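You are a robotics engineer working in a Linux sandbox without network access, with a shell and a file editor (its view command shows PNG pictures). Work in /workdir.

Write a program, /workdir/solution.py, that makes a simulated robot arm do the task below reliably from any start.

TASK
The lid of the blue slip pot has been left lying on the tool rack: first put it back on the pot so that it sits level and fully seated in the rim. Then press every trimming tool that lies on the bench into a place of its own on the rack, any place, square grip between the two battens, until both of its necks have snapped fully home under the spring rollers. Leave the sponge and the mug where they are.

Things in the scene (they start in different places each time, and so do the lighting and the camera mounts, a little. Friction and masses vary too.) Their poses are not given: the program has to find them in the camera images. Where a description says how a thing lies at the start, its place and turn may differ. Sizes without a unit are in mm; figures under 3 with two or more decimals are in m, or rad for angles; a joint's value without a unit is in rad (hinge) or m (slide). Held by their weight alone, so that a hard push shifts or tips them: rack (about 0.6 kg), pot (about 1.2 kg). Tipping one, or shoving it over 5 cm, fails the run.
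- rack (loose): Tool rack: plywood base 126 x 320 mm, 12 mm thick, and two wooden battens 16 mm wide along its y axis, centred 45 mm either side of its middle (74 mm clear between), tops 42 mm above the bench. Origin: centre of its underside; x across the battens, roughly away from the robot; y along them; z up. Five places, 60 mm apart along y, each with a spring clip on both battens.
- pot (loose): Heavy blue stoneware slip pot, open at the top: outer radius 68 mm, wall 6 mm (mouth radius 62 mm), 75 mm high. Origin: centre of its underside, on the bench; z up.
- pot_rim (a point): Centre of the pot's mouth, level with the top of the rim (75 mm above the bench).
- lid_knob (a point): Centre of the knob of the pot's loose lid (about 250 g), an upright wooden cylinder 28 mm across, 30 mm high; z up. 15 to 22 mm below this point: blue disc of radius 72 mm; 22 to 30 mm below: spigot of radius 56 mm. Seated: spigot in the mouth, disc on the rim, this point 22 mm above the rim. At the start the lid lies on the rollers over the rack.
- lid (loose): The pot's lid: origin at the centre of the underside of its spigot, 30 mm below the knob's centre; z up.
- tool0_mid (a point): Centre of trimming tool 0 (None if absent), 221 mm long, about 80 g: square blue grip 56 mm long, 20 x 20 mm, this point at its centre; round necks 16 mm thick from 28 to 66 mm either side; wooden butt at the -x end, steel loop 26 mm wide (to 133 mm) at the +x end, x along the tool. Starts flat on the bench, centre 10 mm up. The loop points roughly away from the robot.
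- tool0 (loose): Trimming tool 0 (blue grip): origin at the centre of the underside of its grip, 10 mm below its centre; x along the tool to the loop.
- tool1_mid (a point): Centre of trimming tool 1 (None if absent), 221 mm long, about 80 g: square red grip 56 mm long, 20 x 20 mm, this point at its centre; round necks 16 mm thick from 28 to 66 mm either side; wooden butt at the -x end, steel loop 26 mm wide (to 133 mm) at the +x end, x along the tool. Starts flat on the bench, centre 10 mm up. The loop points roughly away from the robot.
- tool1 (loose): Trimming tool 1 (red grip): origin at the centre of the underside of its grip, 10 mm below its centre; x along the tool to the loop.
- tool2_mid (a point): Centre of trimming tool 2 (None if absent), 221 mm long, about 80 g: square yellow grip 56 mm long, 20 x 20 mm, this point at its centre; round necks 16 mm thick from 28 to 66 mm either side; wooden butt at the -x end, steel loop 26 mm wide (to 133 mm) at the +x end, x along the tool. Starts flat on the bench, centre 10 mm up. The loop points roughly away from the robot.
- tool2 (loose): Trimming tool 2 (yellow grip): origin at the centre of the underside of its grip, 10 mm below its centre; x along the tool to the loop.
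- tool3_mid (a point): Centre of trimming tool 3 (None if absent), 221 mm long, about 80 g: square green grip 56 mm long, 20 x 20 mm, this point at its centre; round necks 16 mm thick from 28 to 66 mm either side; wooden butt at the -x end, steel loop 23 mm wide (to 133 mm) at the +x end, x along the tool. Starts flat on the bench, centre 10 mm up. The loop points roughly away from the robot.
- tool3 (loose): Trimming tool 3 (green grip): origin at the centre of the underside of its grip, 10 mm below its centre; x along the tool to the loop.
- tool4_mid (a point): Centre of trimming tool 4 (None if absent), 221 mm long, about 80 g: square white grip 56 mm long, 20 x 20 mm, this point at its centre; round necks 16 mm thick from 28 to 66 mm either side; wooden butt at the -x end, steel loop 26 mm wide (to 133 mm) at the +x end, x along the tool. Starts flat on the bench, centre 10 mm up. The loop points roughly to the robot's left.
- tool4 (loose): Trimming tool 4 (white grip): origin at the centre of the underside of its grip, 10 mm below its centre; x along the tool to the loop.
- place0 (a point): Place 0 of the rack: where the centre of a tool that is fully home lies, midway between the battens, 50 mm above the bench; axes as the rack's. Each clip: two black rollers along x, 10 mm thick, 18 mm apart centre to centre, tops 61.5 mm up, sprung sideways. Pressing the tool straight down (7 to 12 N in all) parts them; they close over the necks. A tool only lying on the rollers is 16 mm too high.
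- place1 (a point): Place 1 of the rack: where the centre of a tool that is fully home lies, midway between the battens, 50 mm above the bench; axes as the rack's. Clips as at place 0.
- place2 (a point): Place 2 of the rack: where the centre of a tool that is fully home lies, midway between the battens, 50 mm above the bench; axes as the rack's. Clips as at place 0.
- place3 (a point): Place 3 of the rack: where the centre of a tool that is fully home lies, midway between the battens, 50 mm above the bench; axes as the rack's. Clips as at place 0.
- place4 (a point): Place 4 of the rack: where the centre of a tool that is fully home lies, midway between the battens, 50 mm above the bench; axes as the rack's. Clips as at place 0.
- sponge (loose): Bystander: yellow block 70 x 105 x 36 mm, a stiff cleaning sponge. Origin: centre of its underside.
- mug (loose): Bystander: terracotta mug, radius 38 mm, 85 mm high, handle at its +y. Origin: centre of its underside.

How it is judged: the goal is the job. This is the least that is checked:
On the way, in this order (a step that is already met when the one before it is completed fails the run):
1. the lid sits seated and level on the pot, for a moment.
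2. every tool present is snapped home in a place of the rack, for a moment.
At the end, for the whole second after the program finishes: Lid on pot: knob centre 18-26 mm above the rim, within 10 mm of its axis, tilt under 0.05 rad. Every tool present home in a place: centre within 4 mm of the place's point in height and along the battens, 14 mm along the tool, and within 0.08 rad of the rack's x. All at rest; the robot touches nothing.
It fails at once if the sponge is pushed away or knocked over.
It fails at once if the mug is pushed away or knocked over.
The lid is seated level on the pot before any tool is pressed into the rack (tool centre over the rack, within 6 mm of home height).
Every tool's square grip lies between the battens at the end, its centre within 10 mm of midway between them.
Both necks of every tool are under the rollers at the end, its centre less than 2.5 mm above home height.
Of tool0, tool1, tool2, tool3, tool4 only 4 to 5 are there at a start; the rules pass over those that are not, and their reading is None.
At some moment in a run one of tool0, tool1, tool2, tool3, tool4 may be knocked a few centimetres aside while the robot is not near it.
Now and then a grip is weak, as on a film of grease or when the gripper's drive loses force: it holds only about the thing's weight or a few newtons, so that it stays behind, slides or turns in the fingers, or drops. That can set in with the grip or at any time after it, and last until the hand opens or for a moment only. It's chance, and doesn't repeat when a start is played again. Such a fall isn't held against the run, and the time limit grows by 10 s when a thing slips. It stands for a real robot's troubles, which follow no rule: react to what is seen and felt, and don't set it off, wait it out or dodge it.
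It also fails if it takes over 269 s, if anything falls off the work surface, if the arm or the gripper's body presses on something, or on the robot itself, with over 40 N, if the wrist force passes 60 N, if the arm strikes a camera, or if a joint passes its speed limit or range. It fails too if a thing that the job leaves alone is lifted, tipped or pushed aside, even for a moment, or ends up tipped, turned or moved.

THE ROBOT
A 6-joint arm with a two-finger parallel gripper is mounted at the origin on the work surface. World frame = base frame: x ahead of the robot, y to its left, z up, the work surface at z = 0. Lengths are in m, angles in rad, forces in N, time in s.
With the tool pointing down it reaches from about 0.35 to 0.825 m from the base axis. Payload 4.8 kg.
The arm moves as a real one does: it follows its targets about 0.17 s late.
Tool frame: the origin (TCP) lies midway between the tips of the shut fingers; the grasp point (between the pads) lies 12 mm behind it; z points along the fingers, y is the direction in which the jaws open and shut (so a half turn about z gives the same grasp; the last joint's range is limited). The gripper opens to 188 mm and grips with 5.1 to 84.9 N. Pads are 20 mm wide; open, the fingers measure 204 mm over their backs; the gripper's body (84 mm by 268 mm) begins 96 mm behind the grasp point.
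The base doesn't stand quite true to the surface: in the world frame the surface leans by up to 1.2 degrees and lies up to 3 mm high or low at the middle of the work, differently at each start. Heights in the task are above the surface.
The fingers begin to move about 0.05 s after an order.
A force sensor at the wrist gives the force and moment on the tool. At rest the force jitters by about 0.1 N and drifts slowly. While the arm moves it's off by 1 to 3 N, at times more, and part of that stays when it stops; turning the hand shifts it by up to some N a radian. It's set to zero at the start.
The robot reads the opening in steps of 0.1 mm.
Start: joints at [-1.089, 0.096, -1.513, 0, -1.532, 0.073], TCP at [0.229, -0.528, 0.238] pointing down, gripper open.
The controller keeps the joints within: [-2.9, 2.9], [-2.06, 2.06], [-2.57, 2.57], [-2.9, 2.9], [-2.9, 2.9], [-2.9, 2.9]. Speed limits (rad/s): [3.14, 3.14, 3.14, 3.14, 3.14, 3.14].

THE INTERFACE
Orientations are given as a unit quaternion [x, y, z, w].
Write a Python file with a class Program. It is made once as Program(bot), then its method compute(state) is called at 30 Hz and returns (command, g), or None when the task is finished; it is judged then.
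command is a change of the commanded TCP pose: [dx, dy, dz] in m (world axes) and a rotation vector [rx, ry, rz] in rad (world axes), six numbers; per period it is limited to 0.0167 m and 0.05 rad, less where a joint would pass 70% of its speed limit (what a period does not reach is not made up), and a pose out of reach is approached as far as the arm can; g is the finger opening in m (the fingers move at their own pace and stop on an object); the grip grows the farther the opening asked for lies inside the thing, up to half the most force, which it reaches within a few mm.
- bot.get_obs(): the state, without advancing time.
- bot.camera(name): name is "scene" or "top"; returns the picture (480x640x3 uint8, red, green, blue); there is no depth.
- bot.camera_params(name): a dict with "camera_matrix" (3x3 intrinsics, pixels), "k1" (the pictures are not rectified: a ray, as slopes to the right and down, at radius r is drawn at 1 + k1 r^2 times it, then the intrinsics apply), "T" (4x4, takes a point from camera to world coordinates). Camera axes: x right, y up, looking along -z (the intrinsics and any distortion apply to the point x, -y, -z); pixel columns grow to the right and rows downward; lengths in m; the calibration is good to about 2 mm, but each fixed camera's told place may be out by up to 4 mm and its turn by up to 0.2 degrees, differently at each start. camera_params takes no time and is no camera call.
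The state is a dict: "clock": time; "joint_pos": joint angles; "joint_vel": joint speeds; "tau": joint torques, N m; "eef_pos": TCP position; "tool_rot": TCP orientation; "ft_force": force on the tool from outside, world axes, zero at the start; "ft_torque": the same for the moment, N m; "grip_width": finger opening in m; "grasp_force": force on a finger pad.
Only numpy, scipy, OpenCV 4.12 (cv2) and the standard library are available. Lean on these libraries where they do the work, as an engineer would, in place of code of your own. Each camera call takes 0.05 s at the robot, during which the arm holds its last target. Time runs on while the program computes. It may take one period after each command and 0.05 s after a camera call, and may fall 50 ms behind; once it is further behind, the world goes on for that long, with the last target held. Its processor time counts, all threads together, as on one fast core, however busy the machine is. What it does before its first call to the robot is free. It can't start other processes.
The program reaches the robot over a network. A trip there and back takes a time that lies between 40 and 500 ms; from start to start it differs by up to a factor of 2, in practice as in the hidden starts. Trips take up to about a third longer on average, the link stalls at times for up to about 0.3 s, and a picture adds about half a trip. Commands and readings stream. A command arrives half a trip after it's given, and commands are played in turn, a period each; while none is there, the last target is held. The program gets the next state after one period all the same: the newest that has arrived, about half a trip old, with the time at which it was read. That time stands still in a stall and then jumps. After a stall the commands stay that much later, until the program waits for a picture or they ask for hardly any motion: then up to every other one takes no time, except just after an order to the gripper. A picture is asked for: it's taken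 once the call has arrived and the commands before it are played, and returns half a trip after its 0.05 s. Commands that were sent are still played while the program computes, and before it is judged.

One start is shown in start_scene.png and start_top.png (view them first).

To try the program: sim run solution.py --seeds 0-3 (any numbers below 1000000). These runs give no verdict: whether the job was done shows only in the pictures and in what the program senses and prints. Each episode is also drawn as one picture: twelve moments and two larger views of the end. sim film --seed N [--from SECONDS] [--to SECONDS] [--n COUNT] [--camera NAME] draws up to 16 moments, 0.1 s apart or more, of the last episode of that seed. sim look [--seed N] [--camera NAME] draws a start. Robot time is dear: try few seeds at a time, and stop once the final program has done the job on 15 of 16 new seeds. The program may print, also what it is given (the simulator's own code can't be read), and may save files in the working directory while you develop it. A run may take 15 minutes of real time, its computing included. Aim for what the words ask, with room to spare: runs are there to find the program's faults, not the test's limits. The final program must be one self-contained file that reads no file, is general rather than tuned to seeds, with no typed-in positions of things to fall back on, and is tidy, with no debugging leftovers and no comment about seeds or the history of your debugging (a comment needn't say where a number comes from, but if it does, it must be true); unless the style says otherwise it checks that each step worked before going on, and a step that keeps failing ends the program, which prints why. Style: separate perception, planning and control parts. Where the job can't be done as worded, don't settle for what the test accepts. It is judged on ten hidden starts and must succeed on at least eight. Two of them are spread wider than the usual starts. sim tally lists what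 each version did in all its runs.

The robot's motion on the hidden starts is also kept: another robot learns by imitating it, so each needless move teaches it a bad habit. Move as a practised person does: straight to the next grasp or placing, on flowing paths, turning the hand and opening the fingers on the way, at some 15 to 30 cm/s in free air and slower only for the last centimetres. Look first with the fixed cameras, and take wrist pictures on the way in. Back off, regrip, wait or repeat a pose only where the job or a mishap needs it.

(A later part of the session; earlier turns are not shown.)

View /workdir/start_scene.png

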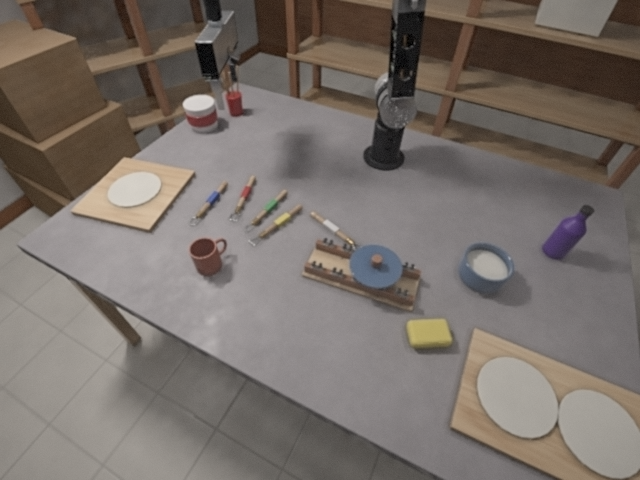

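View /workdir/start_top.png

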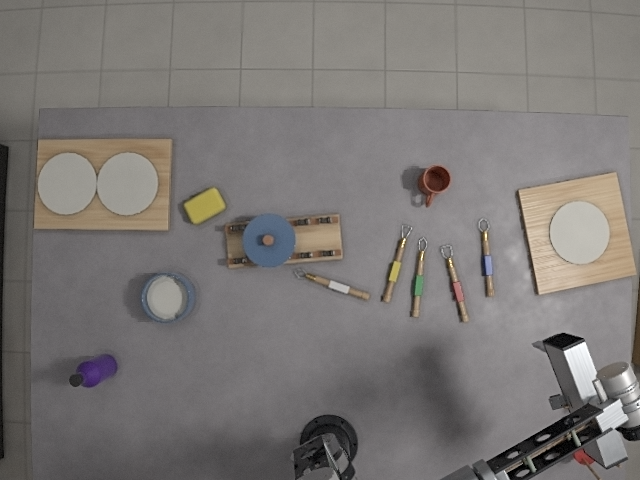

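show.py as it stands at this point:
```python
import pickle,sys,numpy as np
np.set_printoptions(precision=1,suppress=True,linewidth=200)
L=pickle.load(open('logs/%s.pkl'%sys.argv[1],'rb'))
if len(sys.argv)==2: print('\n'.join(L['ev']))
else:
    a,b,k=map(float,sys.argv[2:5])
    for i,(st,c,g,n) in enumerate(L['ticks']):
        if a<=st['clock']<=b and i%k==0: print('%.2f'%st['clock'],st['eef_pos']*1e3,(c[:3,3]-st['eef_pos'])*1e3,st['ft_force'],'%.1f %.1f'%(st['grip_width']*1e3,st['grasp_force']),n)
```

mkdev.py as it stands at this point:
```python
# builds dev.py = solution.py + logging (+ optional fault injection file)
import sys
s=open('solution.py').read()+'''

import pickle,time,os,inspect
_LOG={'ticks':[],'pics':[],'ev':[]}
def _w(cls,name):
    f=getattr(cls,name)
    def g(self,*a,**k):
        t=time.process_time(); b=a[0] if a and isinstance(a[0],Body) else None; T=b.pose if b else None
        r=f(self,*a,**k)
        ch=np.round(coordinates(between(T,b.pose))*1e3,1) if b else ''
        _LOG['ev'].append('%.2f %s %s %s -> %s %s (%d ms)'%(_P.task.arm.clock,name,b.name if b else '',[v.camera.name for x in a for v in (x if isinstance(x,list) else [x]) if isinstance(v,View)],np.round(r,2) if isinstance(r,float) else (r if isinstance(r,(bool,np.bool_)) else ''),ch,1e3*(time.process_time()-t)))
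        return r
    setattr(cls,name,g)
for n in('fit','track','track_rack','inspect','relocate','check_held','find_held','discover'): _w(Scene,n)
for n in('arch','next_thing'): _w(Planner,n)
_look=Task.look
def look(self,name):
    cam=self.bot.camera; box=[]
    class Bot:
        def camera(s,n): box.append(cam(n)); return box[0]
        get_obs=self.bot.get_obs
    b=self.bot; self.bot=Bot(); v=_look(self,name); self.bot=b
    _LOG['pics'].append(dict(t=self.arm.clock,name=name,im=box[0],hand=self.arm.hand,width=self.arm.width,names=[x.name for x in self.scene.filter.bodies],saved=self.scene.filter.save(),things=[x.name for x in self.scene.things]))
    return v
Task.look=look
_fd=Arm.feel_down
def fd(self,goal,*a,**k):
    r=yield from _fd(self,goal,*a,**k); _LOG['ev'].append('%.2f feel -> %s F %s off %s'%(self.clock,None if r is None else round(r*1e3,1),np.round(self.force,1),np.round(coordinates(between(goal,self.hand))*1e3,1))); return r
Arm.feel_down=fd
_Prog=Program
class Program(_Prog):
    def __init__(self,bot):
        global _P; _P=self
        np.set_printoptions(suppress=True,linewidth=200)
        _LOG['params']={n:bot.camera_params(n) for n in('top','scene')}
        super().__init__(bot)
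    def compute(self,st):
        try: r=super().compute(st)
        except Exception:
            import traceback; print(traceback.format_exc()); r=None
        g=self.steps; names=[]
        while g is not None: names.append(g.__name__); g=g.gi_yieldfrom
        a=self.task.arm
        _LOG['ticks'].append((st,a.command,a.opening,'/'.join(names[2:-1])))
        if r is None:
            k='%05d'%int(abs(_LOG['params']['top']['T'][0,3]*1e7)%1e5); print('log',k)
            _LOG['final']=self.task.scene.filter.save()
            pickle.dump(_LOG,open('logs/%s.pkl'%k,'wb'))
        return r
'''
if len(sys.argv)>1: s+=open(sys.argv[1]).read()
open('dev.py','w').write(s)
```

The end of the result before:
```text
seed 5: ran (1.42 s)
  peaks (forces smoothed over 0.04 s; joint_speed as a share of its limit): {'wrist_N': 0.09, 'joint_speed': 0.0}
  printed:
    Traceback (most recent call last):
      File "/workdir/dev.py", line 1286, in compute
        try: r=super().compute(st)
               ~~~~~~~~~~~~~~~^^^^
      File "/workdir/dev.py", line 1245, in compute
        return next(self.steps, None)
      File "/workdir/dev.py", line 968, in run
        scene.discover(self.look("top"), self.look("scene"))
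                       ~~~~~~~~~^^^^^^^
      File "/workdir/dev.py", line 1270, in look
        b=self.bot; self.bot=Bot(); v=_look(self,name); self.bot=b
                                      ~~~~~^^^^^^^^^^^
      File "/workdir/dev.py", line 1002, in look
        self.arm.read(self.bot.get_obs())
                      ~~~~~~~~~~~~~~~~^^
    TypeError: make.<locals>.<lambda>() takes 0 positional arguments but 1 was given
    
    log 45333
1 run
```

```bash
cd /workdir; sed -i 's/get_obs=self.bot.get_obs/get_obs=staticmethod(self.bot.get_obs)/' mkdev.py; python3 mkdev.py; wc solution.py; sim run dev.py --seeds 5 | tee out.txt; python3 show.py $(grep -o 'log [0-9]*' out.txt | cut -c5-)
```

```text
 1248  7056 59312 solution.py
seed 5: ran (105.51 s, 2.34 s of it while the program computed)
  peaks (forces smoothed over 0.04 s; joint_speed as a share of its limit): {'wrist_N': 26.42, 'joint_speed': 0.29}
  printed:
    19.4 s, blue tool: it does not go between the rollers
    34.4 s, red tool: it turned in the fingers
    47.7 s, blue tool: no firm grip
    55.9 s, blue tool: no firm grip
    65.9 s, blue tool: it does not go between the rollers
    66.5 s, putting it back: the hand bumped into something
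    80.1 s, yellow tool: it turned in the fingers
    100.8 s, blue tool: it does not go home when pushed
    Stopped: the blue tool is still not in place after 6 attempts.
    log 45333
seed 5 drawn, picture: /workdir/pics/film_15_5.png
1 run
0.49 fit rack ['top', 'scene'] -> 0.81 [ 0.5 -5.1 -0.4  0.5 -0.2 14.4] (27 ms)
0.49 fit lid ['top', 'scene'] -> 0.98 [ 0.1 -0.1  1.8  6.4  0.8  0. ] (19 ms)
0.49 fit pot ['top', 'scene'] -> 0.77 [-0.7  3.7  4.9  9.  11.5  0.6] (14 ms)
0.49 fit blue tool ['top', 'scene'] -> 0.92 [ 1.7  0.6 -0.6  1.4 -4.4  5.6] (19 ms)
0.49 fit red tool ['top', 'scene'] -> 0.91 [ 2.8 -1.2 -0.2  0.1 -1.4  7.6] (15 ms)
0.49 fit yellow tool ['top', 'scene'] -> 0.97 [ 2.8  0.2  0.1 -0.7 -1.2 14.3] (16 ms)
0.49 fit green tool ['top', 'scene'] -> 0.92 [ 1.9 -1.8 -0.2  0.  -0.9  1.9] (16 ms)
0.49 discover  ['top', 'scene'] ->   (1613 ms)
0.49 next_thing  [] ->   (0 ms)
0.49 arch  [] ->   (12 ms)
5.97 arch  [] ->   (12 ms)
7.94 fit lid ['scene'] -> 0.99 [-0.1 -0.  -1.3  0.3 16.5  0.1] (7 ms)
7.94 fit lid ['scene'] -> 0.99 [-0.1 -0.  -0.4  0.2  3.   0. ] (7 ms)
7.94 check_held lid ['scene'] -> True [-0.1 -0.  -0.4  0.2  3.   0. ] (19 ms)
9.97 feel -> 0.0 F [-0.3 -0.3  1.9] off [0.3 0.5 0.  0.2 0.4 0.4]
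10.26 fit blue tool ['top'] -> 0.95 [-0.5  0.2  0.  -0.2 -0.1 -1.4] (16 ms)
10.26 track blue tool ['top'] -> True [ 0.  0.  0. -0.  0. -0.] (16 ms)
10.26 fit red tool ['top'] -> 0.94 [-0.1  0.2  0.2 -0.4  0.  -0.5] (23 ms)
10.26 track red tool ['top'] -> True [ 0. -0.  0.  0.  0.  0.] (27 ms)
10.26 fit yellow tool ['top'] -> 0.95 [ 0.2 -0.1  0.1 -0.6 -0.2  0. ] (16 ms)
10.26 track yellow tool ['top'] -> True [ 0. -0.  0. -0.  0. -0.] (16 ms)
10.26 fit green tool ['top'] -> 0.87 [-0.2  0.3  0.  -0.3 -0.2  1.8] (16 ms)
10.26 track green tool ['top'] -> True [ 0. -0. -0.  0.  0.  0.] (16 ms)
10.35 next_thing  [] ->   (43 ms)
10.35 arch  [] ->   (11 ms)
13.05 fit blue tool ['scene'] -> 0.91 [ 0.2 -0.4 -0.  -0.1 -0.4 13. ] (11 ms)
13.05 track blue tool ['scene'] -> True [ 0.  0.  0. -0.  0. -0.] (15 ms)
13.98 fit rack ['top'] -> 0.79 [-0.2 -0.7 -0.1 -0.2  0.3  3.4] (11 ms)
13.98 track_rack  ['top'] ->   (11 ms)
13.98 fit lid ['top', 'scene'] -> 0.95 [-0.3  0.6 -0.2  7.8  3.4 -0. ] (23 ms)
13.98 inspect lid ['top', 'scene'] -> True [-0.3  0.6 -0.2  7.8  3.4 -0. ] (23 ms)
14.08 arch  [] ->   (15 ms)
16.25 fit blue tool ['scene'] -> 0.43 [-0.8  0.   1.8 -0.  45.2  0.1] (16 ms)
16.25 check_held blue tool ['scene'] -> False [ 0. -0.  0.  0.  0. -0.] (16 ms)
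16.43 fit blue tool ['scene'] -> 0.78 [ -4.1  -0.    5.4  -0.  204.9  -0. ] (16 ms)
16.43 find_held blue tool ['top', 'scene'] -> True [ -3.9  -0.   11.8  -0.  230.9  -0. ] (32 ms)
19.33 feel -> 10.7 F [-6.6 -2.5 15.8] off [ 5.  -0.3 10.7 -3.9  3.3 10. ]
19.57 arch  [] ->   (8 ms)
25.03 feel -> 0.4 F [-1.8 -1.1 10.1] off [-1.1  0.7  0.4  0.4  4.   0. ]
25.43 arch  [] ->   (10 ms)
28.06 fit rack ['top'] -> 0.84 [-2.8 -0.7 -0.1 -0.5  0.4 12.4] (11 ms)
28.06 track_rack  ['top'] ->   (11 ms)
28.06 fit blue tool ['top', 'scene'] -> 0.89 [ -0.9   1.   -0.4  -1.4 -79.2  34.5] (35 ms)
28.06 relocate blue tool ['top', 'scene'] -> True [   3.4    0.9  -11.6    1.5 -234.7  -12.9] (92 ms)
28.06 fit lid ['top', 'scene'] -> 0.95 [-0.3  0.6 -0.3 13.4  2.7  0. ] (23 ms)
28.06 inspect lid ['top', 'scene'] -> True [-0.3  0.6 -0.3 13.4  2.7  0. ] (23 ms)
28.06 fit red tool ['top'] -> 0.92 [ 0.1  0.2  0.2 -0.4  0.   0.6] (12 ms)
28.06 track red tool ['top'] -> True [ 0.  0.  0.  0.  0. -0.] (12 ms)
28.06 fit yellow tool ['top'] -> 0.96 [ 0.4  0.1  0.1 -0.5 -0.2 -0.8] (15 ms)
28.06 track yellow tool ['top'] -> True [-0.  0.  0.  0.  0. -0.] (15 ms)
28.06 fit green tool ['top'] -> 0.89 [-0.5  0.2 -0.  -0.2  0.1  1.4] (12 ms)
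28.06 track green tool ['top'] -> True [ 0.  0. -0.  0.  0. -0.] (12 ms)
28.06 next_thing  [] ->   (19 ms)
28.06 arch  [] ->   (7 ms)
29.70 fit red tool ['scene'] -> 0.89 [-0.4  0.2 -0.1 -0.  -0.3  2. ] (14 ms)
29.70 track red tool ['scene'] -> True [ 0.  0.  0.  0.  0. -0.] (14 ms)
30.60 fit rack ['top'] -> 0.88 [-0.4  0.  -0.1 -0.4 -0.1  1.5] (12 ms)
30.60 track_rack  ['top'] ->   (12 ms)
30.69 arch  [] ->   (7 ms)
34.23 fit red tool ['scene'] -> 0.58 [ -0.9   0.    2.6  -0.1 105.    0.4] (12 ms)
34.23 check_held red tool ['scene'] -> False [-0.  0.  0.  0.  0.  0.] (16 ms)
34.37 fit red tool ['scene'] -> 0.0 [-0.  0.  0. -0.  0. -0.] (4 ms)
34.37 find_held red tool ['top', 'scene'] -> False [-0.  0.  0.  0.  0. -0.] (20 ms)
34.50 arch  [] ->   (7 ms)
40.60 feel -> None F [ 0.1 -0.6  0.7] off [-0.6 -0.1 -0.  -1.  -0.1 -0.7]
41.00 arch  [] ->   (10 ms)
43.78 fit rack ['top'] -> 0.84 [-0.  -0.2 -0.1 -0.1  0.1  2.1] (19 ms)
43.78 track_rack  ['top'] ->   (19 ms)
43.78 fit red tool ['top', 'scene'] -> 0.96 [  1.7  -3.1  -2.7  -1.1 -51.7  30.4] (51 ms)
43.78 relocate red tool ['top', 'scene'] -> True [-0.   0.7 -0.   2.1 -0.9  0.8] (138 ms)
43.78 fit lid ['top', 'scene'] -> 0.95 [-0.3 -0.1 -0.3 -2.2  0.2 -0.1] (42 ms)
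43.78 inspect lid ['top', 'scene'] -> True [-0.3 -0.1 -0.3 -2.2  0.2 -0.1] (42 ms)
43.78 fit blue tool ['top'] -> 0.93 [  2.   -0.3   0.   -0.   -0.1 -10. ] (20 ms)
43.78 track blue tool ['top'] -> False [0. 0. 0. 0. 0. 0.] (67 ms)
43.78 fit blue tool ['top', 'scene'] -> 0.86 [  0.1  -1.8   5.8   1.5 124.3  20.8] (60 ms)
43.78 relocate blue tool ['top', 'scene'] -> True [   -0.3     3.7    13.4     1.1    56.1 -3108.2] (147 ms)
43.78 fit yellow tool ['top'] -> 0.91 [ 0.7  0.2  0.2 -0.7 -0.4  1.4] (19 ms)
43.78 track yellow tool ['top'] -> True [ 0. -0.  0. -0.  0. -0.] (23 ms)
43.78 fit green tool ['top'] -> 0.81 [-0.3  0.2 -0.  -0.1 -0.1  4.2] (19 ms)
43.78 track green tool ['top'] -> True [-0.  0.  0.  0.  0. -0.] (23 ms)
43.78 next_thing  [] ->   (53 ms)
43.78 arch  [] ->   (16 ms)
47.16 feel -> None F [-0.2 -0.5  0. ] off [-1.   0.7  2.8 -0.   3.2  0.4]
47.33 fit rack ['top'] -> 0.88 [-0.2 -0.1 -0.1 -0.2  0.2 -3.6] (12 ms)
47.33 track_rack  ['top'] ->   (12 ms)
47.86 arch  [] ->   (4 ms)
50.23 fit rack ['top'] -> 0.85 [ 0.1  0.1 -0.  -0.3  0.   1.8] (15 ms)
50.23 track_rack  ['top'] ->   (15 ms)
50.23 fit blue tool ['top', 'scene'] -> 0.83 [ 0.1 -1.5  3.4  0.8 67.6 20. ] (31 ms)
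50.23 relocate blue tool ['top', 'scene'] -> True [  0.3   1.7  -2.5   3.7 -94.9 -40.1] (94 ms)
50.23 fit lid ['top', 'scene'] -> 0.95 [-0.   0.  -0.5  0.7  4.9 -0. ] (23 ms)
50.23 inspect lid ['top', 'scene'] -> True [-0.   0.  -0.5  0.7  4.9 -0. ] (25 ms)
50.23 fit red tool ['top'] -> 0.96 [-0.2  0.3  0.  -0.2 -0.2 -6.6] (8 ms)
50.23 track red tool ['top'] -> True [0. 0. 0. 0. 0. 0.] (8 ms)
50.23 fit yellow tool ['top'] -> 0.96 [ 0.   0.2  0.1 -0.5 -0.2 -0.5] (12 ms)
50.23 track yellow tool ['top'] -> True [ 0.  0. -0. -0.  0. -0.] (12 ms)
50.23 fit green tool ['top'] -> 0.89 [-0.4  0.4  0.  -0.3 -0.   0.5] (11 ms)
50.23 track green tool ['top'] -> True [ 0.  0. -0.  0.  0. -0.] (15 ms)
50.23 next_thing  [] ->   (23 ms)
50.23 arch  [] ->   (7 ms)
55.28 feel -> None F [-0.3 -0.9 -0.2] off [-0.5 -0.7  2.9 -1.6  0.4  1. ]
55.54 fit rack ['top'] -> 0.82 [-0.1 -0.2 -0.   0.2  0.  -0.4] (19 ms)
55.54 track_rack  ['top'] ->   (19 ms)
56.08 arch  [] ->   (11 ms)
58.48 fit rack ['top'] -> 0.86 [ 0.1  0.1 -0.1 -0.1  0.2  0.1] (15 ms)
58.48 track_rack  ['top'] ->   (15 ms)
58.48 fit blue tool ['top', 'scene'] -> 0.84 [-0.3 -1.8  2.   1.  66.7 24.2] (33 ms)
58.48 relocate blue tool ['top', 'scene'] -> True [ -0.2   0.2  -1.7  -1.  -13.5   1.6] (100 ms)
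58.48 fit lid ['top', 'scene'] -> 0.95 [-0.2 -0.1  0.3  3.  -3.6 -0. ] (23 ms)
58.48 inspect lid ['top', 'scene'] -> True [-0.2 -0.1  0.3  3.  -3.6 -0. ] (27 ms)
58.48 fit red tool ['top'] -> 0.96 [-0.3  0.4  0.1 -0.3 -0.1 -5.2] (11 ms)
58.48 track red tool ['top'] -> True [-0.  0.  0. -0.  0.  0.] (11 ms)
58.48 fit yellow tool ['top'] -> 0.94 [ 0.2  0.3  0.1 -0.5 -0.2 -0.2] (11 ms)
58.48 track yellow tool ['top'] -> True [ 0. -0.  0.  0.  0. -0.] (15 ms)
58.48 fit green tool ['top'] -> 0.0 [-0.   0.3  0.   0.   0.  -2.1] (12 ms)
58.48 fit green tool ['top'] -> 0.96 [-0.9  1.4  0.  -0.3 -0.1  6.5] (14 ms)
58.48 track green tool ['top'] -> True [ 11.9 -40.9   0.    0.1   0.2  70.9] (62 ms)
58.48 next_thing  [] ->   (27 ms)
58.48 arch  [] ->   (8 ms)
62.32 feel -> None F [-0.3 -0.2  0.1] off [ 0.1 -0.1  2.9 -0.5  1.3  0.8]
62.49 fit rack ['top'] -> 0.82 [-0.1 -0.1 -0.   0.2  0.   0. ] (19 ms)
62.49 track_rack  ['top'] ->   (19 ms)
62.59 arch  [] ->   (12 ms)
64.62 fit blue tool ['scene'] -> 0.75 [ 1.1 -0.   2.6  0.2 41.   0.9] (16 ms)
64.62 fit blue tool ['scene'] -> 0.79 [ 0.9 -0.   1.6  0.1 -2.2  0.6] (11 ms)
64.62 check_held blue tool ['scene'] -> True [ 0.9 -0.   1.6  0.1 -2.2  0.6] (32 ms)
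65.82 feel -> 12.8 F [-2.5 -1.4 18.4] off [ 0.8 -0.  12.8 -0.5 -0.1  2.7]
66.06 arch  [] ->   (13 ms)
66.83 arch  [] ->   (6 ms)
69.69 fit rack ['top'] -> 0.86 [-2.9 -1.2 -0.1 -0.2  0.3 19.4] (12 ms)
69.69 track_rack  ['top'] ->   (12 ms)
69.69 fit blue tool ['top', 'scene'] -> 0.87 [-2.1 -0.6 -6.8 -0.3 38.8 -4.8] (23 ms)
69.69 relocate blue tool ['top', 'scene'] -> True [-6.  -0.7 -5.8 -7.6  2.9 12.9] (75 ms)
69.69 fit lid ['top', 'scene'] -> 0.95 [-0.2  0.1 -0.2 -4.8 -0.4 -0. ] (16 ms)
69.69 inspect lid ['top', 'scene'] -> True [-0.2  0.1 -0.2 -4.8 -0.4 -0. ] (20 ms)
69.69 fit red tool ['top'] -> 0.95 [-0.5  0.3  0.1 -0.3 -0.1 -8. ] (8 ms)
69.69 track red tool ['top'] -> True [ 0. -0.  0. -0.  0. -0.] (8 ms)
69.69 fit yellow tool ['top'] -> 0.97 [ 0.2  0.3  0.1 -0.5 -0.2 -0.7] (7 ms)
69.69 track yellow tool ['top'] -> True [-0. -0.  0. -0.  0. -0.] (7 ms)
69.69 fit green tool ['top'] -> 0.85 [-0.1 -0.1  0.  -0.2 -0.1  3.3] (11 ms)
69.69 track green tool ['top'] -> True [ 0.  0.  0. -0.  0. -0.] (11 ms)
69.69 next_thing  [] ->   (18 ms)
69.69 arch  [] ->   (7 ms)
73.99 feel -> 2.0 F [-2.5 -0.9 18. ] off [-1.  -0.1  2.  -1.6  3.3  0.7]
74.09 next_thing  [] ->   (14 ms)
74.09 arch  [] ->   (7 ms)
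76.56 fit yellow tool ['scene'] -> 0.95 [-0.8 -0.4 -0.  -0.1  0.1  4.1] (24 ms)
76.56 track yellow tool ['scene'] -> True [-0. -0.  0. -0.  0. -0.] (24 ms)
77.45 fit rack ['top'] -> 0.83 [-0.7 -0.3 -0.1 -0.2  0.1  2. ] (16 ms)
77.45 track_rack  ['top'] ->   (16 ms)
77.45 fit blue tool ['top', 'scene'] -> 0.88 [  2.6   0.1  10.9  -0.1 -73.3  -1.6] (27 ms)
77.45 inspect blue tool ['top', 'scene'] -> True [  2.6   0.1  10.9  -0.1 -73.3  -1.6] (27 ms)
77.55 arch  [] ->   (7 ms)
79.99 fit yellow tool ['scene'] -> 0.44 [ -0.4  -0.    2.6   0.  -23.4   0.2] (16 ms)
79.99 check_held yellow tool ['scene'] -> False [-0. -0.  0.  0.  0. -0.] (16 ms)
80.12 fit yellow tool ['scene'] -> 0.2 [   0.3   -0.     2.4   -0.  -146.2   -0.1] (20 ms)
80.12 find_held yellow tool ['top', 'scene'] -> False [-0. -0.  0. -0.  0.  0.] (36 ms)
80.26 arch  [] ->   (10 ms)
85.62 feel -> None F [-0.2 -0.4  0.9] off [-0.9 -0.  -0.  -1.   1.3  0.1]
86.03 arch  [] ->   (5 ms)
88.94 fit rack ['top'] -> 0.76 [-0.1 -0.  -0.   0.1  0.2 -0.8] (16 ms)
88.94 track_rack  ['top'] ->   (16 ms)
88.94 fit yellow tool ['top', 'scene'] -> 0.9 [  1.6  -0.6  -2.9  -0.7 -16.1  -1. ] (32 ms)
88.94 relocate yellow tool ['top', 'scene'] -> True [-0.6 -1.  -0.2  2.5 -1.7  6. ] (91 ms)
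88.94 fit lid ['top', 'scene'] -> 0.96 [ 0.   0.1 -0.2  0.7  2.6 -0. ] (27 ms)
88.94 inspect lid ['top', 'scene'] -> True [ 0.   0.1 -0.2  0.7  2.6 -0. ] (27 ms)
88.94 fit blue tool ['top', 'scene'] -> 0.89 [ 0.4  0.1  2.5 -0.1 77.9  0.4] (23 ms)
88.94 inspect blue tool ['top', 'scene'] -> True [ 0.4  0.1  2.5 -0.1 77.9  0.4] (27 ms)
88.94 fit red tool ['top'] -> 0.94 [-0.5  0.3  0.  -0.2 -0.2 -4.5] (8 ms)
88.94 track red tool ['top'] -> True [ 0. -0.  0. -0.  0.  0.] (8 ms)
88.94 fit green tool ['top'] -> 0.97 [ 0.2 -0.   0.1 -0.5 -0.2  1.2] (12 ms)
88.94 track green tool ['top'] -> True [ 0.  0.  0. -0.  0.  0.] (12 ms)
88.94 next_thing  [] ->   (20 ms)
88.94 arch  [] ->   (8 ms)
100.73 feel -> None F [-2.2  0.2 15.9] off [-0.8  0.4  2.3 -0.2  2.   0.7]
100.96 arch  [] ->   (6 ms)
103.75 fit rack ['top'] -> 0.84 [ 0.1  0.  -0.1 -0.2  0.1  0.7] (16 ms)
103.75 track_rack  ['top'] ->   (16 ms)
103.75 fit blue tool ['top', 'scene'] -> 0.86 [-0.1 -2.5  7.1  0.5 37.1 24.1] (28 ms)
103.75 relocate blue tool ['top', 'scene'] -> True [ -0.3   0.1   0.7  -2.  -36.   -0.2] (87 ms)
103.75 fit lid ['top', 'scene'] -> 0.95 [-0.2 -0.   0.2  0.5 -5.9  0. ] (23 ms)
103.75 inspect lid ['top', 'scene'] -> True [-0.2 -0.   0.2  0.5 -5.9  0. ] (23 ms)
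103.75 fit red tool ['top'] -> 0.93 [-0.4  0.3  0.  -0.2 -0.  -7.1] (12 ms)
103.75 track red tool ['top'] -> True [-0.  0.  0. -0.  0.  0.] (16 ms)
103.75 fit yellow tool ['top'] -> 0.96 [  0.5   0.6   0.1  -0.5  -0.1 -10.3] (7 ms)
103.75 track yellow tool ['top'] -> True [ 0.  0. -0. -0.  0. -0.] (11 ms)
103.75 fit green tool ['top'] -> 0.88 [-0.  -0.3  0.  -0.3 -0.1  3.9] (7 ms)
103.75 track green tool ['top'] -> True [0. 0. 0. 0. 0. 0.] (7 ms)
103.75 next_thing  [] ->   (16 ms)
```

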